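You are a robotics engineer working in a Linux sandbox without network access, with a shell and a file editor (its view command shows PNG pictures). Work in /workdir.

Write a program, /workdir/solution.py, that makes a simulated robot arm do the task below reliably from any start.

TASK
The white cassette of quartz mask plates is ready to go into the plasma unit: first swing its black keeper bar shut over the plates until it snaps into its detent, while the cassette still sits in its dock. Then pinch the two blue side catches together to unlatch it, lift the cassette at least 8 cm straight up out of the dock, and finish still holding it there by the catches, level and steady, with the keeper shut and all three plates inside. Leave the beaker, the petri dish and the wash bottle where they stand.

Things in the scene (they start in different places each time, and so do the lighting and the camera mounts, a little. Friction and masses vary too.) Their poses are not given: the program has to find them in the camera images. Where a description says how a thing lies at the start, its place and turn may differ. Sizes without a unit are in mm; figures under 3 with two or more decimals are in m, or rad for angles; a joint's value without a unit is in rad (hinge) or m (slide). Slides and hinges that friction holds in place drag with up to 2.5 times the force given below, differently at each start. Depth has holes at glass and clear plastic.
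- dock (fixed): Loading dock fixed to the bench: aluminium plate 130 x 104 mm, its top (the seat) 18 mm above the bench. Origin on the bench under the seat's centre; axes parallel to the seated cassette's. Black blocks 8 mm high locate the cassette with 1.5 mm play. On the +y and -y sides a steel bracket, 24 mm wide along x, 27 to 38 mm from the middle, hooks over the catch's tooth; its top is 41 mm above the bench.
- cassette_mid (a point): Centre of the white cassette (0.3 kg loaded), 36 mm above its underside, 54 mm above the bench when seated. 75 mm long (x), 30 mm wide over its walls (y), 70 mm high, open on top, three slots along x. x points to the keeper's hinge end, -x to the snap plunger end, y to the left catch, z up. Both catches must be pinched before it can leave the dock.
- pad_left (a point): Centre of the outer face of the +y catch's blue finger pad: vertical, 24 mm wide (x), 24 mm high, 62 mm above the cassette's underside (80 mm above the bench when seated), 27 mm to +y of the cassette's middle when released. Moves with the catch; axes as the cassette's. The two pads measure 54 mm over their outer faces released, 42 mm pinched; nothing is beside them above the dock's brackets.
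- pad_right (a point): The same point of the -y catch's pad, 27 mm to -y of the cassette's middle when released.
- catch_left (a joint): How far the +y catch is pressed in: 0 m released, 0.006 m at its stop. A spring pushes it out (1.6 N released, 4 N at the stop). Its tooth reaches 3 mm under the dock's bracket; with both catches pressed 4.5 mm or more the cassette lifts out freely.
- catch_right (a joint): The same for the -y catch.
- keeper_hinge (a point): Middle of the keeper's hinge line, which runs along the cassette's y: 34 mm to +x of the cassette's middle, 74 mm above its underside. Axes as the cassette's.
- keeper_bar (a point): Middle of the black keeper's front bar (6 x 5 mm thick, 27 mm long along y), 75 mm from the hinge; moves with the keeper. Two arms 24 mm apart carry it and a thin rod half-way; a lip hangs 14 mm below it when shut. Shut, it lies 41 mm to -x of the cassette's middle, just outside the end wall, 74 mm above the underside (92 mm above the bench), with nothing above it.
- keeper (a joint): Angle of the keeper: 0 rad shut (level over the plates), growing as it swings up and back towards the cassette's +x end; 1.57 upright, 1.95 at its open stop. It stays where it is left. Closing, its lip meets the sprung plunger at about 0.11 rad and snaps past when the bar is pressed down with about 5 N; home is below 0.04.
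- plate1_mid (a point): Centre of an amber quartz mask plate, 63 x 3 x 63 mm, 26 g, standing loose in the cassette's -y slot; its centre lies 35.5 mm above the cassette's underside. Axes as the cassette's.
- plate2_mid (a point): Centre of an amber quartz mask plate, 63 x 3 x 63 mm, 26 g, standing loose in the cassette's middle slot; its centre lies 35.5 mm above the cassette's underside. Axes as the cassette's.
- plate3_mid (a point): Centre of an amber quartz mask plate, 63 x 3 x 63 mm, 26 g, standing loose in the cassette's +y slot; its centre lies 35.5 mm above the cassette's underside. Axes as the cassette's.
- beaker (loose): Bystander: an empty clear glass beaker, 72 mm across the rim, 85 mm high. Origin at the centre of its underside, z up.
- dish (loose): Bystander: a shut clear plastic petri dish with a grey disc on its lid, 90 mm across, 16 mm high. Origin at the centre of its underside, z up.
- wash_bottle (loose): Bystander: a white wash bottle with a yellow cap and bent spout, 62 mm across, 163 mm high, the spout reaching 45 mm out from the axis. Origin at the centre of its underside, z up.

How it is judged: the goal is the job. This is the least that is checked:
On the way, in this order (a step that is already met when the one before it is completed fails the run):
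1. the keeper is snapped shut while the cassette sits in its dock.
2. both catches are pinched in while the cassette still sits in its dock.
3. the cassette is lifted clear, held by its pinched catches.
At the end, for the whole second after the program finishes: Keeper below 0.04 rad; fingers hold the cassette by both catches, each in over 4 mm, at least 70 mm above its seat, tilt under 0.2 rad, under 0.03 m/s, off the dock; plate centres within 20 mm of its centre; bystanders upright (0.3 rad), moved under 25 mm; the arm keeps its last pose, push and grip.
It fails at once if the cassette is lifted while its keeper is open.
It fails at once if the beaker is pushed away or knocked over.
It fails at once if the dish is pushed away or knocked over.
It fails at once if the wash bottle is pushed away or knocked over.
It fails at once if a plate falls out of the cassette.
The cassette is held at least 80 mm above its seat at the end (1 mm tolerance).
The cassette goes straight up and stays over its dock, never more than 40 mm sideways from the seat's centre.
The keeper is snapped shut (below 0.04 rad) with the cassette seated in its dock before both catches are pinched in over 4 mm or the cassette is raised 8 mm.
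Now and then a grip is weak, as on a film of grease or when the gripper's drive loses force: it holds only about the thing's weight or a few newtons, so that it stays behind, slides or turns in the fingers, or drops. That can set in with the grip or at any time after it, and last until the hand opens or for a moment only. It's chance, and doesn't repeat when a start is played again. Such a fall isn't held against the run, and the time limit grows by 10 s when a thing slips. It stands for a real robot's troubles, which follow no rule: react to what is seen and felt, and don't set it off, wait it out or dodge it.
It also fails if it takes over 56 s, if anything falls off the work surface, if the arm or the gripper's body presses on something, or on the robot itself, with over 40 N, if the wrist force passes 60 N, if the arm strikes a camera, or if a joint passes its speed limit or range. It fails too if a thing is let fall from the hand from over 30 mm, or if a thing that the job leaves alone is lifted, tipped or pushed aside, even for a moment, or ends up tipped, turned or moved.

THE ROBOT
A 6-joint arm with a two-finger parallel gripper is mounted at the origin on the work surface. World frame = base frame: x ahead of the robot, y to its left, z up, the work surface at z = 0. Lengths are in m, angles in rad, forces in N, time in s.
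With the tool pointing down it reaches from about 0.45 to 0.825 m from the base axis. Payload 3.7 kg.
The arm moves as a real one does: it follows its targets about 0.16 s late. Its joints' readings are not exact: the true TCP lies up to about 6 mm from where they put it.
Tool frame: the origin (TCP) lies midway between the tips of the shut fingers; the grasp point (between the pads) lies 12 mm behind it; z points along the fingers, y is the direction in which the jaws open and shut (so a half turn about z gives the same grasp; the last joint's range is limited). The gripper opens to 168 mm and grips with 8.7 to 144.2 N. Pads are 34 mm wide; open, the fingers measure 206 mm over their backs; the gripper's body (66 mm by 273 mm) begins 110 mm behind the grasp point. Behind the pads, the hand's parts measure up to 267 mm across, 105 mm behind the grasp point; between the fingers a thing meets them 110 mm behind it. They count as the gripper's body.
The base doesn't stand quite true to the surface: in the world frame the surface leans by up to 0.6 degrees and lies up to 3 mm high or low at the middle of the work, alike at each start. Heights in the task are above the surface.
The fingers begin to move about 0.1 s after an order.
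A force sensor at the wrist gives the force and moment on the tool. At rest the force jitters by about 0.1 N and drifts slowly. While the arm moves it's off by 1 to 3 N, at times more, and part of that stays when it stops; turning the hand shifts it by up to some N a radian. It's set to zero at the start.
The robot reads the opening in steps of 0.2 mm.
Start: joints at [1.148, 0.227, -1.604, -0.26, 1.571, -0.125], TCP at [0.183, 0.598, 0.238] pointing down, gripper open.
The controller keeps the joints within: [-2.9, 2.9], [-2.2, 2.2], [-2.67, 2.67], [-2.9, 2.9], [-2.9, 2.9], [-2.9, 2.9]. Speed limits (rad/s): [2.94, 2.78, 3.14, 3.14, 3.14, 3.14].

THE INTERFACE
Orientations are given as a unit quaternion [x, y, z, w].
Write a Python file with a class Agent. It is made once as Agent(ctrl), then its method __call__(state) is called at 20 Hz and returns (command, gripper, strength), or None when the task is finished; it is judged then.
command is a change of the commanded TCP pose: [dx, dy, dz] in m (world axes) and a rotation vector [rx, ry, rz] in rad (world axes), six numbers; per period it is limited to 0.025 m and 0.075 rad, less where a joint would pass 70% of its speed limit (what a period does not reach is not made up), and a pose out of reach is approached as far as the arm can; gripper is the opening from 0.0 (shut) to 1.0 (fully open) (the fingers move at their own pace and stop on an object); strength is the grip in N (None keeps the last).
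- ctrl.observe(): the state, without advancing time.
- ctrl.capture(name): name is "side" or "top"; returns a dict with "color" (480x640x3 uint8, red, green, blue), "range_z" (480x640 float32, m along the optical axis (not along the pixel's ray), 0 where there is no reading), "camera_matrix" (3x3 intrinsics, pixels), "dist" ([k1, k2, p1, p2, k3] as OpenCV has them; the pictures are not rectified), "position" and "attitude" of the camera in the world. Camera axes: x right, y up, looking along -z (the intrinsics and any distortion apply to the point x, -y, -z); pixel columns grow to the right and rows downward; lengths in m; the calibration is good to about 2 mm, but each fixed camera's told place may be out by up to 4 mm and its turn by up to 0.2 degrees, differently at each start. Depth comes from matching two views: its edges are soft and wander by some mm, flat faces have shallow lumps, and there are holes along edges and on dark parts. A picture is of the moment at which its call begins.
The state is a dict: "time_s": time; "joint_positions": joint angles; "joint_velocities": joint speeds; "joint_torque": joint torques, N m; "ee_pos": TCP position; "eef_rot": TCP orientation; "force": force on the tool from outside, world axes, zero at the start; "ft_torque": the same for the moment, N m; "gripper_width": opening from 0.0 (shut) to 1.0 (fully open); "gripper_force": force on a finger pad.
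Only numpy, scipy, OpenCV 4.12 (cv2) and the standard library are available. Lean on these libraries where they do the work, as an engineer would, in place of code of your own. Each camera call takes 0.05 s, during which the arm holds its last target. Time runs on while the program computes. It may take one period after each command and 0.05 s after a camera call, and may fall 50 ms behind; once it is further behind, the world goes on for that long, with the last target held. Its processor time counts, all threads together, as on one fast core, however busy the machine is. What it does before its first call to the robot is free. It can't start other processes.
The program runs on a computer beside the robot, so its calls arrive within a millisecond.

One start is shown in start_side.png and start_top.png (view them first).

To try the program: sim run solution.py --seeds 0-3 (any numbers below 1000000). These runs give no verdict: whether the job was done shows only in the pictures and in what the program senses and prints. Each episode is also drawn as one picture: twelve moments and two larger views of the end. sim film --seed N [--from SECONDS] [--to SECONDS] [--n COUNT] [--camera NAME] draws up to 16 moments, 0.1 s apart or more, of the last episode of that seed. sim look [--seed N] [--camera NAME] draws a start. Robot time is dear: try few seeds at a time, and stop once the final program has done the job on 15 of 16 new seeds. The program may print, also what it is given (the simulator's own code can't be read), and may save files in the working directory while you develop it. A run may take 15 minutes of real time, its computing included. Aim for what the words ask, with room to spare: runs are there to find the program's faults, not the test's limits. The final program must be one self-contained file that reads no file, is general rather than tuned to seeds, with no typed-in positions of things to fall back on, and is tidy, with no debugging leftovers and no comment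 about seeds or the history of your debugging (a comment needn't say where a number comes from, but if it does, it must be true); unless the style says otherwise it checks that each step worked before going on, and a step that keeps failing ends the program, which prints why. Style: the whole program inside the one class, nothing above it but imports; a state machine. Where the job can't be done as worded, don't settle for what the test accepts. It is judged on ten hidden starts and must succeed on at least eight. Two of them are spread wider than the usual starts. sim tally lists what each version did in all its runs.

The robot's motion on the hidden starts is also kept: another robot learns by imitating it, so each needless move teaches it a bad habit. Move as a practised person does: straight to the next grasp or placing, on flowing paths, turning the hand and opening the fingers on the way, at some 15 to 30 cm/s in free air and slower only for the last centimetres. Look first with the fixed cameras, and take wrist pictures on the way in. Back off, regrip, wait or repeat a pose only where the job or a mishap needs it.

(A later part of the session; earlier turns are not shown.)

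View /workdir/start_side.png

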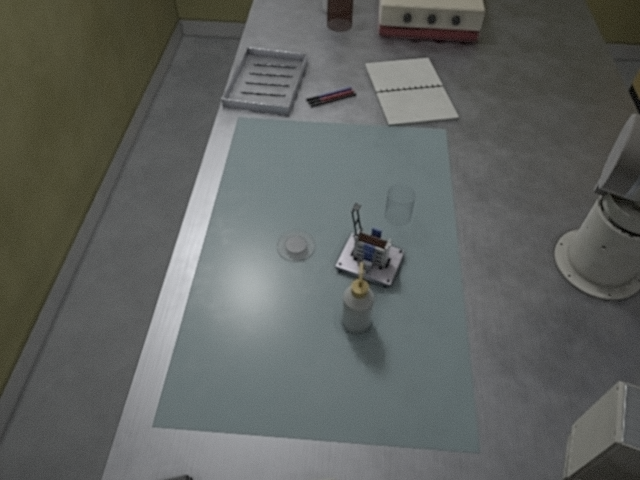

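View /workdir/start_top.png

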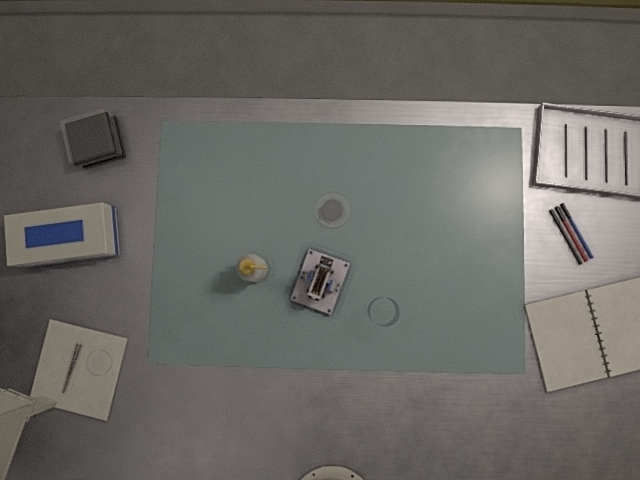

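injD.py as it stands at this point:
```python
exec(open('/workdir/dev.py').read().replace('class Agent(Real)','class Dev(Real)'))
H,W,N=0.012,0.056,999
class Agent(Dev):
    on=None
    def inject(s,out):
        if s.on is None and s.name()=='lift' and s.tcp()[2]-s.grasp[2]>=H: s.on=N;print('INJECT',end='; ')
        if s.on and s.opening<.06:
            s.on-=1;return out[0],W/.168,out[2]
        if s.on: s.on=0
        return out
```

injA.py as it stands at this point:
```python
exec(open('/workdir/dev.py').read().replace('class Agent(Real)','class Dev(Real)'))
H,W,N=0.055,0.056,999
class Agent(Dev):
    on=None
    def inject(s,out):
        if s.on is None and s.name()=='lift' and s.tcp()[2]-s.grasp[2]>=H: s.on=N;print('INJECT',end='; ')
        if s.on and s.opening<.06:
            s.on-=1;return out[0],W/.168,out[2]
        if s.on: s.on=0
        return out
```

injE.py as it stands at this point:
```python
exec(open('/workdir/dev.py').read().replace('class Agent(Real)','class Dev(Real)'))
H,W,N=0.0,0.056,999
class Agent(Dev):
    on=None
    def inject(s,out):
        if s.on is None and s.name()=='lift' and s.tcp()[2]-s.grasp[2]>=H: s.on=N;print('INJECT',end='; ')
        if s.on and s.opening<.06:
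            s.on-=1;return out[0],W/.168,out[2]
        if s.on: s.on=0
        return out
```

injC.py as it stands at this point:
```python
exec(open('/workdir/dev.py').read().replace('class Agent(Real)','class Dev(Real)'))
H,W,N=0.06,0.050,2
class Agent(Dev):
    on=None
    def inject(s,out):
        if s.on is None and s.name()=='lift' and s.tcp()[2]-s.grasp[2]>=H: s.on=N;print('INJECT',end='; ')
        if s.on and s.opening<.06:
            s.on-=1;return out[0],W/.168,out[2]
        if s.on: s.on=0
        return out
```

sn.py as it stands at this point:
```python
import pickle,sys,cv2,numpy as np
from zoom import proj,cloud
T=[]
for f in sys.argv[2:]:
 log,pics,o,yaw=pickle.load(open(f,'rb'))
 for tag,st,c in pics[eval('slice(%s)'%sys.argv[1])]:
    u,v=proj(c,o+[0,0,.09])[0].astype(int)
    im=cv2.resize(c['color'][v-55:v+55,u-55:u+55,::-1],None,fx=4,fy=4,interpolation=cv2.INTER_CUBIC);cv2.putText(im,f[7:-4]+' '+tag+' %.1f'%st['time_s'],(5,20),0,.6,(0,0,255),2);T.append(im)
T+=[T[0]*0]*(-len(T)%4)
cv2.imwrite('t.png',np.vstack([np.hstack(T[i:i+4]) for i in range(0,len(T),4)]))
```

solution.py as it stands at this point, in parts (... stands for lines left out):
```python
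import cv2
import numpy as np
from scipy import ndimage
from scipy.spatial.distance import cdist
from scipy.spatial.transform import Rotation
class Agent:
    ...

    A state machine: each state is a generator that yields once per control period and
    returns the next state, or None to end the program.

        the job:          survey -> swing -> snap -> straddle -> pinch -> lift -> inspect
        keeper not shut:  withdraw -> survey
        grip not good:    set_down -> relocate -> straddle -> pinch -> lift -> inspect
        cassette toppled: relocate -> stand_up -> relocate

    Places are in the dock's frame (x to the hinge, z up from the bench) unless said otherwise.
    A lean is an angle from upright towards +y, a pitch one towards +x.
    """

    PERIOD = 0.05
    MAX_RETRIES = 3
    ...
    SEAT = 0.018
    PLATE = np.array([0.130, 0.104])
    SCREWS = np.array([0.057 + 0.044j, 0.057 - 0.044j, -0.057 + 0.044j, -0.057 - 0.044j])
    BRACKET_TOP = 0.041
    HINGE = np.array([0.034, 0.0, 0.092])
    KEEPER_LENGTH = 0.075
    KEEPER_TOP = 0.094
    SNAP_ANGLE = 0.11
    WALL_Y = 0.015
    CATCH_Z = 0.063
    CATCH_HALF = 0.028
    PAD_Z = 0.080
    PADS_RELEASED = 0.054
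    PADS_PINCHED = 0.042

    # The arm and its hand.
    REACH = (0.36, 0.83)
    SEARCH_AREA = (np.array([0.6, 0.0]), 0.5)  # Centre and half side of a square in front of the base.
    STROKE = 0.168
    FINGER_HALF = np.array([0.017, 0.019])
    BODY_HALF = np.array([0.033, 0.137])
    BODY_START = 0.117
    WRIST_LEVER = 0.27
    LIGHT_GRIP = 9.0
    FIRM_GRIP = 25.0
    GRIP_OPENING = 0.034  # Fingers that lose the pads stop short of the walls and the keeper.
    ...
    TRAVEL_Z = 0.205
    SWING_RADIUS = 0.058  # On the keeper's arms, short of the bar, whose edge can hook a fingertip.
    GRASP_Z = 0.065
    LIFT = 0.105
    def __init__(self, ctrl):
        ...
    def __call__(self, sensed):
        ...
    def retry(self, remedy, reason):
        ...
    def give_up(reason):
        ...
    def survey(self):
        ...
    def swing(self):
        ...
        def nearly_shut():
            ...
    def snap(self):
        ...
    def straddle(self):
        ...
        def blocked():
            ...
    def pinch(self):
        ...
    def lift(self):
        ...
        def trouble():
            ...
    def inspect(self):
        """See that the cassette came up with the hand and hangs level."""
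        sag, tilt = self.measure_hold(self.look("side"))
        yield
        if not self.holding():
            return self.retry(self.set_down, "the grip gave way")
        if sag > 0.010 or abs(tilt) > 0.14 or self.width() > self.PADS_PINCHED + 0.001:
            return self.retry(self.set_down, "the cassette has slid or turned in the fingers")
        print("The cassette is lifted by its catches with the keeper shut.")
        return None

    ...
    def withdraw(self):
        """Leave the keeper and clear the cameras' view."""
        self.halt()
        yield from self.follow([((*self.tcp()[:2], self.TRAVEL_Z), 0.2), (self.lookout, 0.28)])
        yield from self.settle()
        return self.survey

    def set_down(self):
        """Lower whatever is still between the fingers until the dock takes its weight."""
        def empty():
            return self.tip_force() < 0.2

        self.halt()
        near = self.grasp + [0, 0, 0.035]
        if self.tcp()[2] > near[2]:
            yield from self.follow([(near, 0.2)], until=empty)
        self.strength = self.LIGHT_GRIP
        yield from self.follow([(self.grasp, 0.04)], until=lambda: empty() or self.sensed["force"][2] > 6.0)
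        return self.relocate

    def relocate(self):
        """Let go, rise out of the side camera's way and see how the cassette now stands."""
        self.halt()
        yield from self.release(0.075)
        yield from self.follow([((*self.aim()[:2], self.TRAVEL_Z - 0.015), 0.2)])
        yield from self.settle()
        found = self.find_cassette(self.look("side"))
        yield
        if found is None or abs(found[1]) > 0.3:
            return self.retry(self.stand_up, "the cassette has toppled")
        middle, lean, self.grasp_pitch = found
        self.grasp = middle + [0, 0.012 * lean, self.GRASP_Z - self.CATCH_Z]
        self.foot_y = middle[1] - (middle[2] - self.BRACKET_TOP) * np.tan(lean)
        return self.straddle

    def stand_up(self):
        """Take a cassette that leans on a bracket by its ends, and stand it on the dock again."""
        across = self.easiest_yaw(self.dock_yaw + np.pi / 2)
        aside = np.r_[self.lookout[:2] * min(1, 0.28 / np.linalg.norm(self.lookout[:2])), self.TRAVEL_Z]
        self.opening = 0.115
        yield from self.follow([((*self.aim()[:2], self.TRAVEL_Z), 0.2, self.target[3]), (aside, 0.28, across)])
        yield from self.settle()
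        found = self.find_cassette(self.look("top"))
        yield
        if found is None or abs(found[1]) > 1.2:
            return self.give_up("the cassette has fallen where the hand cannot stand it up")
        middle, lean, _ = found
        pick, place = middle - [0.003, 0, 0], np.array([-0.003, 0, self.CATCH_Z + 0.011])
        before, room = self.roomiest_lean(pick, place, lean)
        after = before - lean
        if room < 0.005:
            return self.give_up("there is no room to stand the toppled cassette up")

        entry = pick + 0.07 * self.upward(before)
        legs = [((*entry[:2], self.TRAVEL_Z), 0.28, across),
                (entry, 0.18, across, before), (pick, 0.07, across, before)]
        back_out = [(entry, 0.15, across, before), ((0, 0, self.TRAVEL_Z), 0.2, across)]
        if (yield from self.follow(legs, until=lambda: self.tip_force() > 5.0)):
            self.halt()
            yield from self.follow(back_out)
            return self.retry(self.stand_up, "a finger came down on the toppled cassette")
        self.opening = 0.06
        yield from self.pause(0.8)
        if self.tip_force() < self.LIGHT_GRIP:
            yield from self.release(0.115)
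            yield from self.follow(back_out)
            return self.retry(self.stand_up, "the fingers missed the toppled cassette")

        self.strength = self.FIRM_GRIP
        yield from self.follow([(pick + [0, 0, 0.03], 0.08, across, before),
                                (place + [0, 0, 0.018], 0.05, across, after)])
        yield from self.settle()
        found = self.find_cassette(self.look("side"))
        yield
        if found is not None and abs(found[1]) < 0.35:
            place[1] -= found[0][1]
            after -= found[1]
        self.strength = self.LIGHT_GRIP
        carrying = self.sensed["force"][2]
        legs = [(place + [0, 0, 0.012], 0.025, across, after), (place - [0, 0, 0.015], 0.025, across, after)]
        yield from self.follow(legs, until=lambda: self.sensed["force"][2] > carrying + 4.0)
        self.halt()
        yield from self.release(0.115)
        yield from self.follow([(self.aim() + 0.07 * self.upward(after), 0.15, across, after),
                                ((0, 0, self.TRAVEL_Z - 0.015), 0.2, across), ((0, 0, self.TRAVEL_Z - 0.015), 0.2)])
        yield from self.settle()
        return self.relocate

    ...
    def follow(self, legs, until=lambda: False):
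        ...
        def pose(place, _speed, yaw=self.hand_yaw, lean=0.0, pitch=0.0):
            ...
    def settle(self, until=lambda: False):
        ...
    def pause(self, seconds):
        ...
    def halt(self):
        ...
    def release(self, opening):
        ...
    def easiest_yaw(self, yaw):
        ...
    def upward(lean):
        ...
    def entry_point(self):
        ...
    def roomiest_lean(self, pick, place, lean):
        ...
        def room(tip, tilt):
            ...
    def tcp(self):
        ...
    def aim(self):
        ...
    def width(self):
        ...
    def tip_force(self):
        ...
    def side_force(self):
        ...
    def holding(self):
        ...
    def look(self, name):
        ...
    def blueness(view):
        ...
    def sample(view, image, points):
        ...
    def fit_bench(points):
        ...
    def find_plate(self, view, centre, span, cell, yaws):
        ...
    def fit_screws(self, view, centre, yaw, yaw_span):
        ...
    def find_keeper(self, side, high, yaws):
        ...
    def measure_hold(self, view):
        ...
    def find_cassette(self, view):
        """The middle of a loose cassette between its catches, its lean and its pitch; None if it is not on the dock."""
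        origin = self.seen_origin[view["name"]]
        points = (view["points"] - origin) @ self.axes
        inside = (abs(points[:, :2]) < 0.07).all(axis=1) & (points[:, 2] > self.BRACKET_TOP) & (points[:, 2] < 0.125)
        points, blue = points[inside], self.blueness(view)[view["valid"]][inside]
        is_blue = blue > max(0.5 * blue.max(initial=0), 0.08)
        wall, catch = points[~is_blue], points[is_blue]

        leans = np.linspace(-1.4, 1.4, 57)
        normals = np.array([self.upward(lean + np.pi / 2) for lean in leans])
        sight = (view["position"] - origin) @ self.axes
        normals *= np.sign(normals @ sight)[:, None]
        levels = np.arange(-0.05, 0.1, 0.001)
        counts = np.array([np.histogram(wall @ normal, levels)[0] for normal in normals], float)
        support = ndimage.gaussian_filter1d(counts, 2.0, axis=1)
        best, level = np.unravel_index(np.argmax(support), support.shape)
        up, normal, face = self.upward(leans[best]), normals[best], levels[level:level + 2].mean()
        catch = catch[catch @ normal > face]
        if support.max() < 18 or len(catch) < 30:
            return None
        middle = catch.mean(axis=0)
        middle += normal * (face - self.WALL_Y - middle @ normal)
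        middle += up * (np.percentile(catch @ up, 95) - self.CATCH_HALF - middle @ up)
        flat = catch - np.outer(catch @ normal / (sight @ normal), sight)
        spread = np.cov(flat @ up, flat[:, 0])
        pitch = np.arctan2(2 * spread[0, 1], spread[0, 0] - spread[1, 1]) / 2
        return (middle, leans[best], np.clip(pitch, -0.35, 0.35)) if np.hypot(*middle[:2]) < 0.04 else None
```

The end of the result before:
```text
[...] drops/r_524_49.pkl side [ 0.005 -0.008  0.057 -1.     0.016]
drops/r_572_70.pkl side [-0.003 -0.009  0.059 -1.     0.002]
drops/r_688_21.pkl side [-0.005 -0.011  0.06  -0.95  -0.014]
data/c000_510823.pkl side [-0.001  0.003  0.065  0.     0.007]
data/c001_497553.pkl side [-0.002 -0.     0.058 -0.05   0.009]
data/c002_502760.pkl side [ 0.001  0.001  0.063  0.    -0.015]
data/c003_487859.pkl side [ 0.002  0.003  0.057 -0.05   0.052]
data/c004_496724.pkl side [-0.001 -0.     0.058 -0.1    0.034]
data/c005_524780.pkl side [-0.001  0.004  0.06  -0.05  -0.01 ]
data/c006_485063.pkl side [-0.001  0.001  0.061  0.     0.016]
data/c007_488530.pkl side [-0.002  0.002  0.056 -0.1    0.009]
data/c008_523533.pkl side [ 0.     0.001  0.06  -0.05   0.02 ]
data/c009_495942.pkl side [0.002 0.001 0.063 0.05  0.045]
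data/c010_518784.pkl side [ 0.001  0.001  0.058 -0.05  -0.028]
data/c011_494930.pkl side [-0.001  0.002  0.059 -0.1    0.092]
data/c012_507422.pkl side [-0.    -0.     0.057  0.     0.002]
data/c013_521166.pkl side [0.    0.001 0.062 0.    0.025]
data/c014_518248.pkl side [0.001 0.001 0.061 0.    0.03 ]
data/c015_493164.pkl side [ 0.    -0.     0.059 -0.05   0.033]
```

```bash
cd /workdir; python - <<'E'
s=open('solution.py').read()
def rep(a,b):
    global s
    assert s.count(a)==1,a
    s=s.replace(a,b)
rep("    CATCH_Z = 0.063\n    CATCH_HALF = 0.028\n","    CATCH_Z = 0.063\n    CATCH_UPPER = 0.025  # From a catch's middle to just under its top edge.\n")
rep("self.CATCH_HALF","self.CATCH_UPPER")
rep('''            place[1] -= found[0][1]
            after -= found[1]
''','''            middle, lean, _ = found
            place[1] -= middle[1] + (self.tcp()[2] - middle[2]) * np.tan(lean)
            after -= lean
''')
open('solution.py','w').write(s)
E
rm logs/*; (sim run injD.py --seeds 7,11,2; sim run injA.py --seeds 5,6; sim run injE.py --seeds 4) | grep -v -e drawn -e printed
```

```text
seed 7: ran (15.75 s, 0.35 s of it while the program computed)
  peaks (forces smoothed over 0.04 s; joint_speed as a share of its limit): {'wrist_N': 12.78, 'joint_speed': 0.25}
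    0.00 survey; 0.20 swing; 5.03 snap; 5.67 straddle; 6.88 pinch; 7.97 lift; INJECT; Trying again: the grip gave way.
    8.72 set_down; 8.88 relocate; found (array([ 0.0043, -0.0003,  0.0763]), array([-0.05,  0.05])); 10.05 straddle; 11.35 pinch; 12.75 lift; hold [-0.006   0.0647]; 14.30 inspect; The cassette is lifted by its catches with the keeper shut.
    14.40 done; 
     /workdir/logs/r_435_37.pkl yaw -0.33 keeper 1.53 qmax [1.1479 0.3143 2.4843 0.9219 1.5812 0.239 ]
seed 11: ran (56.21 s, 0.36 s of it while the program computed)
  peaks (forces smoothed over 0.04 s; joint_speed as a share of its limit): {'wrist_N': 15.05, 'joint_speed': 0.38}
    0.00 survey; 0.29 swing; 5.51 snap; 6.11 straddle; 7.31 pinch; 8.41 lift; INJECT; Trying again: the grip gave way.
    9.16 set_down; 9.31 relocate; found (array([ 0.0023, -0.0145,  0.0619]), array([-0.9 ,  0.01])); Trying again: the cassette has toppled.
    10.36 stand_up; found (array([ 0.003 , -0.0131,  0.0592]), array([-0.95,  0.05])); found (array([-0.0047,  0.0025,  0.0908]), array([ 0.3 , -0.19])); 22.81 relocate; found (array([-0.0012, -0.0121,  0.063 ]), array([-0.65,  0.06])); Trying again: the cassette has toppled.
    23.16 stand_up; found (array([-0.0005, -0.0109,  0.0615]), array([-0.65,  0.02])); found (array([-0.0028, -0.0017,  0.0951]), array([ 0.05, -0.  ])); 34.51 relocate; found (array([-0.0009,  0.0011,  0.0737]), array([-0.1 ,  0.06])); 34.86 straddle; 36.21 pinch; 37.61 lift; hold [0.003 0.19 ]; 39.16 inspect; Trying again: the cassette has slid or turned in the fingers.
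    39.26 set_down; 40.91 relocate; found (array([-0.0016, -0.013 ,  0.0595]), array([-0.9 , -0.08])); Trying again: the cassette has toppled.
    42.36 stand_up; found (array([-0.0012, -0.0153,  0.0595]), array([-0.95, -0.06])); found (array([-0.0015,  0.0015,  0.0934]), array([ 0.15, -0.18])); 54.51 relocate; found (array([-0.0004,  0.0106,  0.0566]), array([ 0.85, -0.08])); Giving up: the cassette has toppled.
    54.86 done; 
     /workdir/logs/r_600_-67.pkl yaw -0.56 keeper 1.18 qmax [1.1479 0.5223 2.1422 1.0232 2.0468 1.5731]
seed 2: ran (27.97 s, 0.17 s of it while the program computed)
  peaks (forces smoothed over 0.04 s; joint_speed as a share of its limit): {'wrist_N': 12.7, 'joint_speed': 0.38}
    0.00 survey; 0.20 swing; 4.97 snap; 5.42 straddle; 6.62 pinch; 7.72 lift; INJECT; Trying again: the grip gave way.
    8.47 set_down; 8.62 relocate; found (array([-0.0022, -0.0127,  0.0563]), array([-1.  , -0.04])); Trying again: the cassette has toppled.
    9.68 stand_up; found (array([-0.0003, -0.0138,  0.0607]), array([-0.85, -0.05])); found None; 21.73 relocate; found (array([ 0.0007, -0.0055,  0.0765]), array([ 0.  , -0.03])); 22.07 straddle; 23.38 pinch; 24.98 lift; hold [-0.011  0.029]; 26.52 inspect; The cassette is lifted by its catches with the keeper shut.
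    26.62 done; 
     /workdir/logs/r_606_-22.pkl yaw -0.49 keeper 1.23 qmax [1.1479 0.6534 2.0745 0.9297 1.7808 1.3944]
3 run
seed 5: ran (27.65 s, 0.15 s of it while the program computed)
  peaks (forces smoothed over 0.04 s; joint_speed as a share of its limit): {'wrist_N': 15.02, 'joint_speed': 0.38}
    0.00 survey; 0.15 swing; 4.65 snap; 5.10 straddle; 6.30 pinch; 7.40 lift; INJECT; Trying again: the grip gave way.
    8.55 set_down; 8.70 relocate; found (array([-0.    , -0.0112,  0.0589]), array([-1.05, -0.01])); Trying again: the cassette has toppled.
    9.50 stand_up; found (array([ 0.0006, -0.0145,  0.0614]), array([-0.95, -0.01])); found (array([-0.0002, -0.0025,  0.0941]), array([ 0.  , -0.02])); 21.60 relocate; found (array([ 0.0004, -0.0032,  0.0749]), array([-0.05, -0.  ])); 21.95 straddle; 23.25 pinch; 24.65 lift; hold [-0.011   0.0107]; 26.20 inspect; The cassette is lifted by its catches with the keeper shut.
    26.30 done; 
     /workdir/logs/r_571_70.pkl yaw -0.26 keeper 1.08 qmax [1.1479 0.4252 2.202  0.9506 2.1627 1.7588]
seed 6: ran (40.49 s, 0.14 s of it while the program computed)
  peaks (forces smoothed over 0.04 s; joint_speed as a share of its limit): {'wrist_N': 14.31, 'joint_speed': 0.38}
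    0.00 survey; 0.15 swing; 5.14 snap; 5.64 straddle; 6.89 pinch; 7.99 lift; INJECT; Trying again: the grip gave way.
    9.14 set_down; 9.29 relocate; found (array([ 0.0101, -0.0124,  0.0599]), array([-0.95, -0.01])); Trying again: the cassette has toppled.
    10.09 stand_up; found (array([ 0.0102, -0.0162,  0.0614]), array([-0.95,  0.  ])); found (array([-0.0032,  0.0057,  0.0728]), array([ 0.25, -0.06])); 21.84 relocate; found (array([0.0007, 0.0119, 0.0596]), array([1.15, 0.03])); Trying again: the cassette has toppled.
    22.19 stand_up; found (array([0.0015, 0.0117, 0.0615]), array([ 1.05, -0.01])); found (array([-0.0022,  0.0038,  0.0935]), array([-0.05, -0.02])); 34.39 relocate; found (array([-0.0011,  0.0007,  0.0755]), array([-0.05, -0.  ])); 34.74 straddle; 36.04 pinch; 37.44 lift; hold [-0.      0.0109]; 39.04 inspect; The cassette is lifted by its catches with the keeper shut.
    39.14 done; 
     /workdir/logs/r_524_49.pkl yaw -0.15 keeper 1.45 qmax [1.1479 0.3933 2.2596 0.8742 2.0839 1.8279]
2 run
seed 4: ran (15.21 s, 0.06 s of it while the program computed)
  peaks (forces smoothed over 0.04 s; joint_speed as a share of its limit): {'wrist_N': 20.48, 'joint_speed': 0.24}
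    0.00 survey; 0.15 swing; 4.86 snap; 5.36 straddle; 6.56 pinch; 7.66 lift; INJECT; Trying again: the grip gave way.
    7.81 set_down; 7.96 relocate; found (array([-0.0014,  0.0016,  0.0593]), array([-0.1 ,  0.05])); 9.21 straddle; 10.61 pinch; 12.21 lift; hold [-0.003   0.0705]; 13.76 inspect; The cassette is lifted by its catches with the keeper shut.
    13.86 done; 
     /workdir/logs/r_691_25.pkl yaw -0.51 keeper 1.28 qmax [1.1479 0.651  1.9178 0.6497 1.5911 0.4334]
1 run
```

```bash
cd /workdir; python - <<'E'
s=open('solution.py').read()
def rep(a,b):
    global s
    assert s.count(a)==1,a
    s=s.replace(a,b)
def cut(a,b,new):
    global s
    i=s.index(a);j=s.index(b,i)
    s=s[:i]+new+s[j:]
cut('''        yield from self.settle()
        found = self.find_cassette(self.look("side"))
        yield
        if found is not None''',"        yield from self.follow(legs, until=lambda: self.sensed[\"force\"][2] > carrying",'''        yield from self.settle()
        self.strength = self.LIGHT_GRIP
        carrying = self.sensed["force"][2]
        legs = [(place - [0, 0, 0.015], 0.025, across, after)]
''')
rep('''        pick, place = middle - [0.003, 0, 0], np.array([-0.003, 0, self.CATCH_Z + 0.011])
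''','''        pick = middle - [0.003, 0, 0]  # The keeper's bar overhangs the -x end.
        # It will rest on its teeth on the brackets. Turning it upright leaves it a little to the side it leaned to.
        place = np.array([-0.003, -0.003 * lean, self.CATCH_Z + 0.011])
''')
rep('''        if sag > 0.010 or abs(tilt) > 0.14 or self.width() > self.PADS_PINCHED + 0.001:
            return self.retry(self.set_down, "the cassette has slid or turned in the fingers")
''','''        if sag > 0.010 or abs(self.tilt) > 0.35 or self.width() > self.PADS_PINCHED + 0.001:
            return self.retry(self.set_down, "the cassette has slid or turned in the fingers")
        if abs(self.tilt) > 0.12:
            return self.retry(self.level, "the cassette hangs tilted")
''')
rep("sag, tilt = self.measure_hold","sag, self.tilt = self.measure_hold")
rep('''    def set_down(self):''','''    def level(self):
        """Turn the hand about the pads until the cassette hangs straight."""
        place = self.aim() - [(self.PAD_Z - self.GRASP_Z) * self.tilt, 0, 0]
        yield from self.follow([(place, 0.05, self.hand_yaw, 0.0, self.target[5] + self.tilt)])
        yield from self.settle()
        return self.inspect

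    def set_down(self):''')
rep('''        yield from self.follow([(self.grasp, 0.04)], until=''','''        seated = (*self.grasp[:2], self.GRASP_Z)
        yield from self.follow([(seated, 0.04)], until=''')
rep("        cassette toppled: relocate","        cassette tilted:  level -> inspect\n        cassette toppled: relocate")
open('solution.py','w').write(s)
E
awk 'length>120' solution.py; rm logs/*; (sim run injD.py --seeds 11,2; sim run injA.py --seeds 5,6;sim run injC.py --seeds 4) | grep -v -e drawn -e printed; python sn.py -1,None logs/*
```

View /workdir/t.png

```text
seed 11: ran (29.02 s, 0.17 s of it while the program computed)
  peaks (forces smoothed over 0.04 s; joint_speed as a share of its limit): {'wrist_N': 13.13, 'joint_speed': 0.38}
    0.00 survey; 0.15 swing; 5.33 snap; 5.92 straddle; 7.12 pinch; 8.22 lift; INJECT; Trying again: the grip gave way.
    8.97 set_down; 9.12 relocate; found (array([ 0.0028, -0.0141,  0.0599]), array([-0.95,  0.06])); Trying again: the cassette has toppled.
    10.18 stand_up; found (array([ 0.004 , -0.0135,  0.0599]), array([-0.9 ,  0.05])); 22.12 relocate; found (array([-0.0031, -0.0009,  0.0743]), array([-0.1 ,  0.02])); 22.48 straddle; 23.77 pinch; 25.18 lift; hold [-0.003   0.1331]; 26.73 inspect; Trying again: the cassette hangs tilted.
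    26.82 level; hold [-0.005  -0.0048]; 27.57 inspect; The cassette is lifted by its catches with the keeper shut.
    27.68 done; 
     /workdir/logs/r_600_-67.pkl yaw -0.56 keeper 1.18 qmax [1.1479 0.5477 2.1174 1.0108 2.0214 1.5525]
seed 2: ran (27.77 s, 0.17 s of it while the program computed)
  peaks (forces smoothed over 0.04 s; joint_speed as a share of its limit): {'wrist_N': 12.93, 'joint_speed': 0.38}
    0.00 survey; 0.15 swing; 4.97 snap; 5.42 straddle; 6.62 pinch; 7.72 lift; INJECT; Trying again: the grip gave way.
    8.47 set_down; 8.62 relocate; found (array([-0.0021, -0.0115,  0.0607]), array([-0.8 , -0.13])); Trying again: the cassette has toppled.
    9.67 stand_up; found (array([-0.0007, -0.0134,  0.0603]), array([-0.85, -0.06])); 21.67 relocate; found (array([ 0.0014, -0.0002,  0.0735]), array([-0.05, -0.01])); 22.02 straddle; 23.37 pinch; 24.77 lift; hold [-0.      0.0999]; 26.32 inspect; The cassette is lifted by its catches with the keeper shut.
    26.42 done; 
     /workdir/logs/r_606_-22.pkl yaw -0.49 keeper 1.23 qmax [1.1479 0.6592 2.0745 0.9315 1.7806 1.3936]
2 run
seed 5: ran (27.57 s, 0.22 s of it while the program computed)
  peaks (forces smoothed over 0.04 s; joint_speed as a share of its limit): {'wrist_N': 15.03, 'joint_speed': 0.38}
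    0.00 survey; 0.15 swing; 4.72 snap; 5.17 straddle; 6.37 pinch; 7.47 lift; INJECT; Trying again: the grip gave way.
    8.62 set_down; 8.77 relocate; found (array([ 0.0024, -0.0159,  0.0625]), array([-0.85, -0.11])); Trying again: the cassette has toppled.
    9.57 stand_up; found (array([ 0.0034, -0.0156,  0.0602]), array([-0.9 , -0.07])); 21.47 relocate; found (array([-0.    ,  0.0007,  0.0754]), array([-0.05, -0.02])); 21.82 straddle; 23.12 pinch; 24.52 lift; hold [-0.004   0.0284]; 26.12 inspect; The cassette is lifted by its catches with the keeper shut.
    26.22 done; 
     /workdir/logs/r_571_70.pkl yaw -0.26 keeper 1.08 qmax [1.1479 0.4199 2.1911 0.9548 2.1324 1.7351]
seed 6: stopped at 56.00 s: out of time (56.0 s, 0.23 s of it while the program computed)
  peaks (forces smoothed over 0.04 s; joint_speed as a share of its limit): {'wrist_N': 14.32, 'joint_speed': 0.38}
    0.00 survey; 0.15 swing; 5.13 snap; 5.63 straddle; 6.88 pinch; 7.98 lift; INJECT; Trying again: the grip gave way.
    9.13 set_down; 9.28 relocate; found (array([ 0.011 , -0.0122,  0.0626]), array([-0.9 ,  0.04])); Trying again: the cassette has toppled.
    10.08 stand_up; found (array([ 0.011 , -0.0149,  0.061 ]), array([-0.9 ,  0.06])); 21.98 relocate; found (array([-0.0045,  0.0022,  0.0732]), array([-0.1 ,  0.03])); 22.33 straddle; 23.68 pinch; 25.28 lift; hold [0.01   0.0742]; 26.83 inspect; Trying again: the cassette has slid or turned in the fingers.
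    26.93 set_down; 28.38 relocate; found (array([ 0.0001, -0.0074,  0.0578]), array([-1.05,  0.04])); Trying again: the cassette has toppled.
    29.78 stand_up; found (array([ 0.0004, -0.015 ,  0.063 ]), array([-0.95,  0.03])); 41.73 relocate; found (array([-0.0029,  0.0114,  0.059 ]), array([1.05, 0.1 ])); Trying again: the cassette has toppled.
    42.08 stand_up; found (array([-0.0023,  0.0142,  0.0612]), array([0.95, 0.08])); 53.98 relocate; found (array([-0.003 , -0.0003,  0.0754]), array([-0.05, -0.  ])); 54.42 straddle; 55.73 pinch; 
2 run
seed 4: ran (18.12 s, 0.17 s of it while the program computed)
  peaks (forces smoothed over 0.04 s; joint_speed as a share of its limit): {'wrist_N': 14.06, 'joint_speed': 0.24}
    0.00 survey; 0.15 swing; 4.97 snap; 5.47 straddle; 6.67 pinch; 7.78 lift; INJECT; Trying again: the grip gave way.
    8.97 set_down; 10.57 relocate; found (array([-0.0018,  0.0004,  0.0622]), array([-0.05,  0.01])); 12.07 straddle; 13.47 pinch; 15.12 lift; hold [-0.005   0.0877]; 16.68 inspect; The cassette is lifted by its catches with the keeper shut.
    16.77 done; 
     /workdir/logs/r_691_25.pkl yaw -0.51 keeper 1.28 qmax [1.1479 0.6304 1.9179 0.6496 1.5758 0.4333]
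1 run
```

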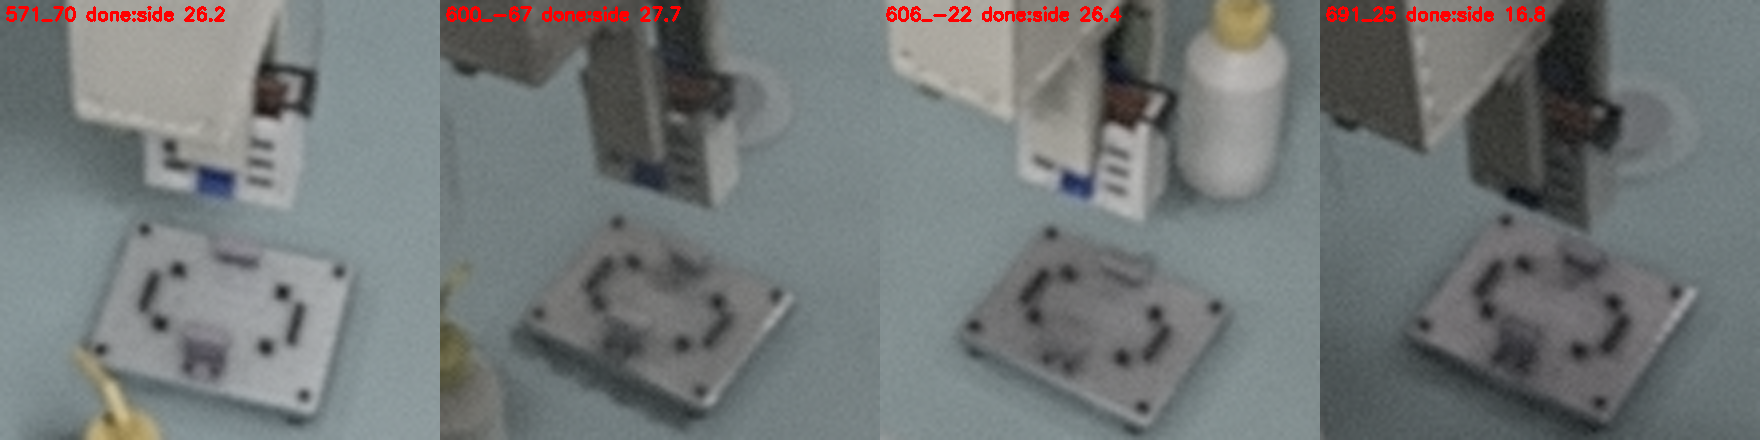

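```bash
cd /workdir; python - <<'E'
s=open('solution.py').read()
def rep(a,b):
    global s
    assert s.count(a)==1,a
    s=s.replace(a,b)
rep('''        self.grasp = middle + [0, 0.012 * lean, self.GRASP_Z - self.CATCH_Z]
''','''        # Reach a little deeper than usual: a perched cassette may sink as its teeth are drawn in.
        self.grasp = np.array([middle[0], middle[1] + 0.012 * lean, max(middle[2] - 0.003, self.GRASP_Z)])
''')
rep("sag > 0.010","sag > 0.012")
open('solution.py','w').write(s)
E
sed -n 1,330p solution.py; sim run injA.py --seeds 6 | grep -v -e drawn -e printed; sim run solution.py --seeds 2000-2015 | grep -v printed
```

```text
import cv2
import numpy as np
from scipy import ndimage
from scipy.spatial.distance import cdist
from scipy.spatial.transform import Rotation


class Agent:
    """Shuts the cassette's keeper, pinches its catches and lifts it out of the dock.

    A state machine: each state is a generator that yields once per control period and
    returns the next state, or None to end the program.

        the job:          survey -> swing -> snap -> straddle -> pinch -> lift -> inspect
        keeper not shut:  withdraw -> survey
        grip not good:    set_down -> relocate -> straddle -> pinch -> lift -> inspect
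        cassette tilted:  level -> inspect
        cassette toppled: relocate -> stand_up -> relocate

    Places are in the dock's frame (x to the hinge, z up from the bench) unless said otherwise.
    A lean is an angle from upright towards +y, a pitch one towards +x.
    """

    PERIOD = 0.05
    MAX_RETRIES = 3

    # The dock and the seated cassette.
    SEAT = 0.018
    PLATE = np.array([0.130, 0.104])
    SCREWS = np.array([0.057 + 0.044j, 0.057 - 0.044j, -0.057 + 0.044j, -0.057 - 0.044j])
    BRACKET_TOP = 0.041
    HINGE = np.array([0.034, 0.0, 0.092])
    KEEPER_LENGTH = 0.075
    KEEPER_TOP = 0.094
    SNAP_ANGLE = 0.11
    WALL_Y = 0.015
    CATCH_Z = 0.063
    CATCH_UPPER = 0.025  # From a catch's middle to just under its top edge.
    PAD_Z = 0.080
    PADS_RELEASED = 0.054
    PADS_PINCHED = 0.042

    # The arm and its hand.
    REACH = (0.36, 0.83)
    SEARCH_AREA = (np.array([0.6, 0.0]), 0.5)  # Centre and half side of a square in front of the base.
    STROKE = 0.168
    FINGER_HALF = np.array([0.017, 0.019])
    BODY_HALF = np.array([0.033, 0.137])
    BODY_START = 0.117
    WRIST_LEVER = 0.27
    LIGHT_GRIP = 9.0
    FIRM_GRIP = 25.0
    GRIP_OPENING = 0.034  # Fingers that lose the pads stop short of the walls and the keeper.

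    # Where the fingertips go.
    TRAVEL_Z = 0.205
    SWING_RADIUS = 0.058  # On the keeper's arms, short of the bar, whose edge can hook a fingertip.
    GRASP_Z = 0.065
    LIFT = 0.105

    def __init__(self, ctrl):
        cv2.setNumThreads(1)
        self.ctrl = ctrl
        self.state = self.survey
        self.steps = self.state()
        self.retries = {}
        self.rays = {}
        self.axes = np.eye(3)
        self.target = None  # The commanded tool: x, y, z and yaw in the world, its lean and pitch.
        self.lookout = None
        self.opening = self.STROKE
        self.strength = self.LIGHT_GRIP
        self.grasp = np.array([0.0, 0.0, self.GRASP_Z])
        self.grasp_pitch = 0.0
        self.foot_y = None  # Where the cassette's underside is after a slip.

    def __call__(self, sensed):
        self.sensed = sensed
        if self.target is None:
            self.attitude = Rotation.from_quat(sensed["eef_rot"])
            tool_x = self.attitude.apply([1, 0, 0])
            self.target = np.r_[sensed["ee_pos"], np.arctan2(tool_x[1], tool_x[0]), 0.0, 0.0]
        position = self.target[:3].copy()
        while self.state:
            try:
                next(self.steps)
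            except StopIteration as end:
                self.state = end.value
                self.steps = self.state and self.state()
                continue
            yaw, lean, pitch = self.target[3:]
            attitude = Rotation.from_rotvec(self.axes @ [-lean, pitch, 0]) * Rotation.from_euler("xz", [np.pi, yaw])
            turn = (attitude * self.attitude.inv()).as_rotvec()
            self.attitude = attitude
            return np.r_[self.target[:3] - position, turn], self.opening / self.STROKE, self.strength
        return None

    def retry(self, remedy, reason):
        """The state that mends a failed step, or None once it has been needed too often."""
        self.retries[remedy] = self.retries.get(remedy, 0) + 1
        if self.retries[remedy] > self.MAX_RETRIES:
            return self.give_up(reason)
        print(f"Trying again: {reason}.")
        return remedy

    @staticmethod
    def give_up(reason):
        print(f"Giving up: {reason}.")

    # ---------------------------------------------------------------- the job

    def survey(self):
        """Find the dock, its hinge end and the keeper's angle with both cameras."""
        top, side = self.look("top"), self.look("side")
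        yield
        for view in (top, side):
            view["bench"] = self.fit_bench(view["points"])
        centre, yaw, match = self.find_plate(top, *self.SEARCH_AREA, 0.005, np.arange(24) * np.pi / 24)
        if match < 0.5:
            return self.retry(self.survey, "no dock with a cassette is in sight")
        centre, yaw, _ = self.find_plate(top, centre, 0.11, 0.0025, yaw + np.linspace(-0.1, 0.1, 7))
        top["origin"], yaw = self.fit_screws(top, centre, yaw, 0.06)
        centre, _, _ = self.find_plate(side, centre, 0.11, 0.0025, [yaw])
        side["origin"], _ = self.fit_screws(side, centre, yaw, 0.0)
        if np.linalg.norm(top["origin"] - side["origin"]) > 0.025:
            return self.retry(self.survey, "the cameras disagree about the dock's place")
        high = np.vstack([v["points"][v["points"][:, 2] > v["origin"][2] + 0.1] - v["origin"] for v in (top, side)])
        reach = np.hypot(high[:, 0], high[:, 1])
        yaws = (yaw, yaw + np.pi) if self.lookout is None else (self.dock_yaw,)
        self.dock_yaw, self.keeper_angle = self.find_keeper(side, high[reach < 0.08], yaws)

        self.seen_origin = {"top": top["origin"], "side": side["origin"]}
        self.origin = (top["origin"] + side["origin"]) / 2
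        self.axes = Rotation.from_euler("z", self.dock_yaw).as_matrix()
        self.tall_neighbours = high[(reach > 0.085) & (reach < 0.35)] @ self.axes
        self.hand_yaw = self.easiest_yaw(self.dock_yaw)
        self.lookout = self.aim()
        return self.swing

    def swing(self):
        """Come down behind the keeper with shut fingers and stroke it over until its lip meets the plunger."""
        self.opening = 0.0
        angles = np.linspace(np.pi / 2, 0.31, 8)
        pivot = self.HINGE + [self.FINGER_HALF[0], 0, 0]
        arc = pivot + self.SWING_RADIUS * np.c_[-np.cos(angles), np.zeros_like(angles), np.sin(angles)]
        first = np.count_nonzero(angles[1:] > max(self.keeper_angle, 0.5) + 0.2)
        x, y = self.entry_point()
        legs = [((x, y, self.TRAVEL_Z), 0.28), ((x, y, arc[first, 2]), 0.16)]
        legs += list(zip(arc, np.linspace(0.13, 0.06, len(arc))))[first + 1:]
        legs += [((pivot[0] - self.SWING_RADIUS, 0, self.KEEPER_TOP - 0.008), 0.014)]

        def nearly_shut():
            return self.tcp()[2] < self.KEEPER_TOP + 0.02

        if not (yield from self.follow(legs, until=lambda: self.tip_force() > (2.0 if nearly_shut() else 10.0))):
            return self.retry(self.withdraw, "the fingers did not meet the keeper")
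        if not nearly_shut():
            return self.retry(self.withdraw, "the fingers were blocked on the way")
        return self.snap

    def snap(self):
        """Press the keeper through its detent: the force must rise, fall away and rise again at the stop."""
        lip = self.tcp()[2]
        home = lip - 0.8 * self.SNAP_ANGLE * self.SWING_RADIUS
        peak, gave_way = 0.0, False
        while self.aim()[2] > home - 0.006:
            force = self.tip_force()
            peak = max(peak, force)
            gave_way |= force < 0.5 * peak
            snapped = gave_way and force > max(2.0, 0.5 * peak) and self.tcp()[2] < lip - 0.0025
            already_shut = self.keeper_angle == 0 and force > 20.0
            if snapped or already_shut:
                self.origin[2] += self.tcp()[2] - self.KEEPER_TOP
                return self.straddle
            if force > 20.0:
                break
            self.target[2] -= self.PERIOD * (0.010 if self.aim()[2] > home else 0.005)
            yield
        return self.retry(self.withdraw, "the keeper was not felt to snap home")

    def straddle(self):
        """Open the fingers above the cassette and lower them on either side of the catches."""
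        turn = (self.hand_yaw, 0.0, self.grasp_pitch)
        if self.foot_y is None:
            clear = self.KEEPER_TOP + 0.011
            opening, legs = 0.080, [((self.aim()[0], 0, clear), 0.06), ((0, 0, clear), 0.022)]
        else:
            opening, legs = 0.092, [(self.grasp + [0.06 * self.grasp_pitch, 0, 0.06], 0.18, *turn)]

        def blocked():
            if self.aim()[2] > self.KEEPER_TOP + 0.002:
                self.opening = opening
            return self.width() > self.PADS_RELEASED and self.tip_force() > 5.0

        if (yield from self.follow(legs + [(self.grasp, 0.075, *turn)], until=blocked)):
            return self.retry(self.relocate, "a finger came down on the cassette")
        return self.pinch

    def pinch(self):
        """Close gently on the catches, moving the hand sideways to where the cassette is felt to be."""
        self.strength = self.LIGHT_GRIP
        slipped = self.foot_y is not None
        righting = self.foot_y - self.grasp[1] if slipped else 0.0
        touched, rest = False, self.side_force()
        for _ in range(int(2.4 / self.PERIOD)):
            push = self.side_force() - rest
            pinched = self.width() < self.PADS_PINCHED + 0.0005
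            askew = slipped and self.width() < self.PADS_RELEASED and self.tip_force() > 1.8 * self.strength
            if (pinched or askew) and abs(push) < 4.0:
                return self.lift
            shift = np.clip(righting, -0.001, 0.001)
            righting -= shift
            if touched:
                shift += self.PERIOD * np.clip(0.003 * (push - np.clip(push, -2.5, 2.5)), -0.012, 0.012)
            elif self.tip_force() > 0.2:
                touched = True
                if not slipped:
                    shift = np.sign(push) * max(self.width() - self.PADS_RELEASED, 0) / 2
                    self.origin += shift * self.axes[:, 1]
            else:
                rest += push
            self.target[:3] += shift * self.axes[:, 1]
            self.opening = max(self.opening - 0.04 * self.PERIOD, self.GRIP_OPENING)
            yield
        return self.retry(self.relocate, "the catches would not go in")

    def lift(self):
        """Grip firmly and rise straight up, slowly while the teeth pass the brackets, ending level."""
        self.opening, self.strength = self.GRIP_OPENING, self.FIRM_GRIP
        self.grasp = self.aim()
        yield from self.pause(0.1)

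        def trouble():
            return not self.holding() or self.sensed["force"][2] < -20.0

        legs = [(self.grasp + [0, 0, 0.02], 0.05, self.hand_yaw, 0.0, self.grasp_pitch),
                (self.grasp + [0, 0, self.LIFT], 0.15)]
        if (yield from self.follow(legs, until=trouble)) or (yield from self.settle(until=trouble)):
            return self.retry(self.set_down, "the cassette snagged" if self.holding() else "the grip gave way")
        return self.inspect

    def inspect(self):
        """See that the cassette came up with the hand and hangs level."""
        sag, self.tilt = self.measure_hold(self.look("side"))
        yield
        if not self.holding():
            return self.retry(self.set_down, "the grip gave way")
        if sag > 0.012 or abs(self.tilt) > 0.35 or self.width() > self.PADS_PINCHED + 0.001:
            return self.retry(self.set_down, "the cassette has slid or turned in the fingers")
        if abs(self.tilt) > 0.12:
            return self.retry(self.level, "the cassette hangs tilted")
        print("The cassette is lifted by its catches with the keeper shut.")
        return None

    # ---------------------------------------------------------------- mishaps

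    def withdraw(self):
        """Leave the keeper and clear the cameras' view."""
        self.halt()
        yield from self.follow([((*self.tcp()[:2], self.TRAVEL_Z), 0.2), (self.lookout, 0.28)])
        yield from self.settle()
        return self.survey

    def level(self):
        """Turn the hand about the pads until the cassette hangs straight."""
        place = self.aim() - [(self.PAD_Z - self.GRASP_Z) * self.tilt, 0, 0]
        yield from self.follow([(place, 0.05, self.hand_yaw, 0.0, self.target[5] + self.tilt)])
        yield from self.settle()
        return self.inspect

    def set_down(self):
        """Lower whatever is still between the fingers until the dock takes its weight."""
        def empty():
            return self.tip_force() < 0.2

        self.halt()
        near = self.grasp + [0, 0, 0.035]
        if self.tcp()[2] > near[2]:
            yield from self.follow([(near, 0.2)], until=empty)
        self.strength = self.LIGHT_GRIP
        seated = (*self.grasp[:2], self.GRASP_Z)
        yield from self.follow([(seated, 0.04)], until=lambda: empty() or self.sensed["force"][2] > 6.0)
        return self.relocate

    def relocate(self):
        """Let go, rise out of the side camera's way and see how the cassette now stands."""
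        self.halt()
        yield from self.release(0.075)
        yield from self.follow([((*self.aim()[:2], self.TRAVEL_Z - 0.015), 0.2)])
        yield from self.settle()
        found = self.find_cassette(self.look("side"))
        yield
        if found is None or abs(found[1]) > 0.3:
            return self.retry(self.stand_up, "the cassette has toppled")
        middle, lean, self.grasp_pitch = found
        # Reach a little deeper than usual: a perched cassette may sink as its teeth are drawn in.
        self.grasp = np.array([middle[0], middle[1] + 0.012 * lean, max(middle[2] - 0.003, self.GRASP_Z)])
        self.foot_y = middle[1] - (middle[2] - self.BRACKET_TOP) * np.tan(lean)
        return self.straddle

    def stand_up(self):
        """Take a cassette that leans on a bracket by its ends, and stand it on the dock again."""
        across = self.easiest_yaw(self.dock_yaw + np.pi / 2)
        aside = np.r_[self.lookout[:2] * min(1, 0.28 / np.linalg.norm(self.lookout[:2])), self.TRAVEL_Z]
        self.opening = 0.115
        yield from self.follow([((*self.aim()[:2], self.TRAVEL_Z), 0.2, self.target[3]), (aside, 0.28, across)])
        yield from self.settle()
        found = self.find_cassette(self.look("top"))
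        yield
        if found is None or abs(found[1]) > 1.2:
            return self.give_up("the cassette has fallen where the hand cannot stand it up")
        middle, lean, _ = found
        pick = middle - [0.003, 0, 0]  # The keeper's bar overhangs the -x end.
        # It will rest on its teeth on the brackets. Turning it upright leaves it a little to the side it leaned to.
        place = np.array([-0.003, -0.003 * lean, self.CATCH_Z + 0.011])
        before, room = self.roomiest_lean(pick, place, lean)
        after = before - lean
        if room < 0.005:
            return self.give_up("there is no room to stand the toppled cassette up")

        entry = pick + 0.07 * self.upward(before)
        legs = [((*entry[:2], self.TRAVEL_Z), 0.28, across),
                (entry, 0.18, across, before), (pick, 0.07, across, before)]
        back_out = [(entry, 0.15, across, before), ((0, 0, self.TRAVEL_Z), 0.2, across)]
        if (yield from self.follow(legs, until=lambda: self.tip_force() > 5.0)):
            self.halt()
            yield from self.follow(back_out)
            return self.retry(self.stand_up, "a finger came down on the toppled cassette")
        self.opening = 0.06
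        yield from self.pause(0.8)
seed 6: ran (28.47 s, 0.17 s of it while the program computed)
  peaks (forces smoothed over 0.04 s; joint_speed as a share of its limit): {'wrist_N': 14.32, 'joint_speed': 0.38}
    0.00 survey; 0.15 swing; 5.17 snap; 5.67 straddle; 6.92 pinch; 8.03 lift; INJECT; Trying again: the grip gave way.
    9.18 set_down; 9.32 relocate; found (array([ 0.0119, -0.0115,  0.0591]), array([-1.  , -0.03])); Trying again: the cassette has toppled.
    10.12 stand_up; found (array([ 0.0125, -0.015 ,  0.0589]), array([-1.  , -0.02])); 22.32 relocate; found (array([-0.0013,  0.0007,  0.0763]), array([-0.05, -0.  ])); 22.68 straddle; 24.02 pinch; 25.43 lift; hold [-0.005   0.0186]; 27.02 inspect; The cassette is lifted by its catches with the keeper shut.
    27.12 done; 
     /workdir/logs/r_524_49.pkl yaw -0.15 keeper 1.45 qmax [1.1479 0.3995 2.2288 0.8742 1.9429 1.7738]
1 run
seed 2000: ran (11.18 s, 0.33 s of it while the program computed)
  peaks (forces smoothed over 0.04 s; joint_speed as a share of its limit): {'wrist_N': 14.3, 'joint_speed': 0.2}
    The cassette is lifted by its catches with the keeper shut.
seed 2001: ran (11.62 s, 0.32 s of it while the program computed)
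  peaks (forces smoothed over 0.04 s; joint_speed as a share of its limit): {'wrist_N': 11.38, 'joint_speed': 0.25}
    The cassette is lifted by its catches with the keeper shut.
seed 2002: ran (11.2 s, 0.3 s of it while the program computed)
  peaks (forces smoothed over 0.04 s; joint_speed as a share of its limit): {'wrist_N': 15.9, 'joint_speed': 0.2}
    The cassette is lifted by its catches with the keeper shut.
seed 2003: ran (9.65 s, 0.3 s of it while the program computed)
  peaks (forces smoothed over 0.04 s; joint_speed as a share of its limit): {'wrist_N': 14.13, 'joint_speed': 0.18}
    The cassette is lifted by its catches with the keeper shut.
seed 2004: ran (11.46 s, 0.16 s of it while the program computed)
  peaks (forces smoothed over 0.04 s; joint_speed as a share of its limit): {'wrist_N': 16.75, 'joint_speed': 0.21}
    The cassette is lifted by its catches with the keeper shut.
seed 2005: ran (11.05 s, 0.15 s of it while the program computed)
  peaks (forces smoothed over 0.04 s; joint_speed as a share of its limit): {'wrist_N': 17.96, 'joint_speed': 0.22}
    The cassette is lifted by its catches with the keeper shut.
seed 2006: ran (11.2 s, 0.35 s of it while the program computed)
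  peaks (forces smoothed over 0.04 s; joint_speed as a share of its limit): {'wrist_N': 12.01, 'joint_speed': 0.25}
    The cassette is lifted by its catches with the keeper shut.
seed 2007: ran (10.97 s, 0.27 s of it while the program computed)
  peaks (forces smoothed over 0.04 s; joint_speed as a share of its limit): {'wrist_N': 11.21, 'joint_speed': 0.2}
    The cassette is lifted by its catches with the keeper shut.
seed 2008: ran (11.6 s, 0.15 s of it while the program computed)
  peaks (forces smoothed over 0.04 s; joint_speed as a share of its limit): {'wrist_N': 11.66, 'joint_speed': 0.24}
    The cassette is lifted by its catches with the keeper shut.
seed 2009: ran (10.55 s, 0.15 s of it while the program computed)
  peaks (forces smoothed over 0.04 s; joint_speed as a share of its limit): {'wrist_N': 12.62, 'joint_speed': 0.2}
    The cassette is lifted by its catches with the keeper shut.
seed 2010: ran (10.7 s, 0.15 s of it while the program computed)
  peaks (forces smoothed over 0.04 s; joint_speed as a share of its limit): {'wrist_N': 15.82, 'joint_speed': 0.19}
    The cassette is lifted by its catches with the keeper shut.
seed 2011: ran (11.83 s, 0.28 s of it while the program computed)
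  peaks (forces smoothed over 0.04 s; joint_speed as a share of its limit): {'wrist_N': 15.27, 'joint_speed': 0.26}
    The cassette is lifted by its catches with the keeper shut.
seed 2012: ran (11.06 s, 0.16 s of it while the program computed)
  peaks (forces smoothed over 0.04 s; joint_speed as a share of its limit): {'wrist_N': 16.93, 'joint_speed': 0.21}
    The cassette is lifted by its catches with the keeper shut.
seed 2013: ran (10.86 s, 0.16 s of it while the program computed)
  peaks (forces smoothed over 0.04 s; joint_speed as a share of its limit): {'wrist_N': 17.61, 'joint_speed': 0.21}
    The cassette is lifted by its catches with the keeper shut.
seed 2014: ran (11.2 s, 0.25 s of it while the program computed)
  peaks (forces smoothed over 0.04 s; joint_speed as a share of its limit): {'wrist_N': 13.67, 'joint_speed': 0.23}
    The cassette is lifted by its catches with the keeper shut.
seed 2015: ran (10.76 s, 0.16 s of it while the program computed)
  peaks (forces smoothed over 0.04 s; joint_speed as a share of its limit): {'wrist_N': 19.39, 'joint_speed': 0.19}
    The cassette is lifted by its catches with the keeper shut.
seed 2000 drawn, picture: /workdir/pics/film_94_2000.png
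seed 2001 drawn, picture: /workdir/pics/film_94_2001.png
seed 2002 drawn, picture: /workdir/pics/film_94_2002.png
seed 2003 drawn, picture: /workdir/pics/film_94_2003.png
seed 2004 drawn, picture: /workdir/pics/film_94_2004.png
seed 2005 drawn, picture: /workdir/pics/film_94_2005.png
seed 2006 drawn, picture: /workdir/pics/film_94_2006.png
seed 2007 drawn, picture: /workdir/pics/film_94_2007.png
seed 2008 drawn, picture: /workdir/pics/film_94_2008.png
seed 2009 drawn, picture: /workdir/pics/film_94_2009.png
seed 2010 drawn, picture: /workdir/pics/film_94_2010.png
seed 2011 drawn, picture: /workdir/pics/film_94_2011.png
seed 2012 drawn, picture: /workdir/pics/film_94_2012.png
seed 2013 drawn, picture: /workdir/pics/film_94_2013.png
seed 2014 drawn, picture: /workdir/pics/film_94_2014.png
seed 2015 drawn, picture: /workdir/pics/film_94_2015.png
16 run
```

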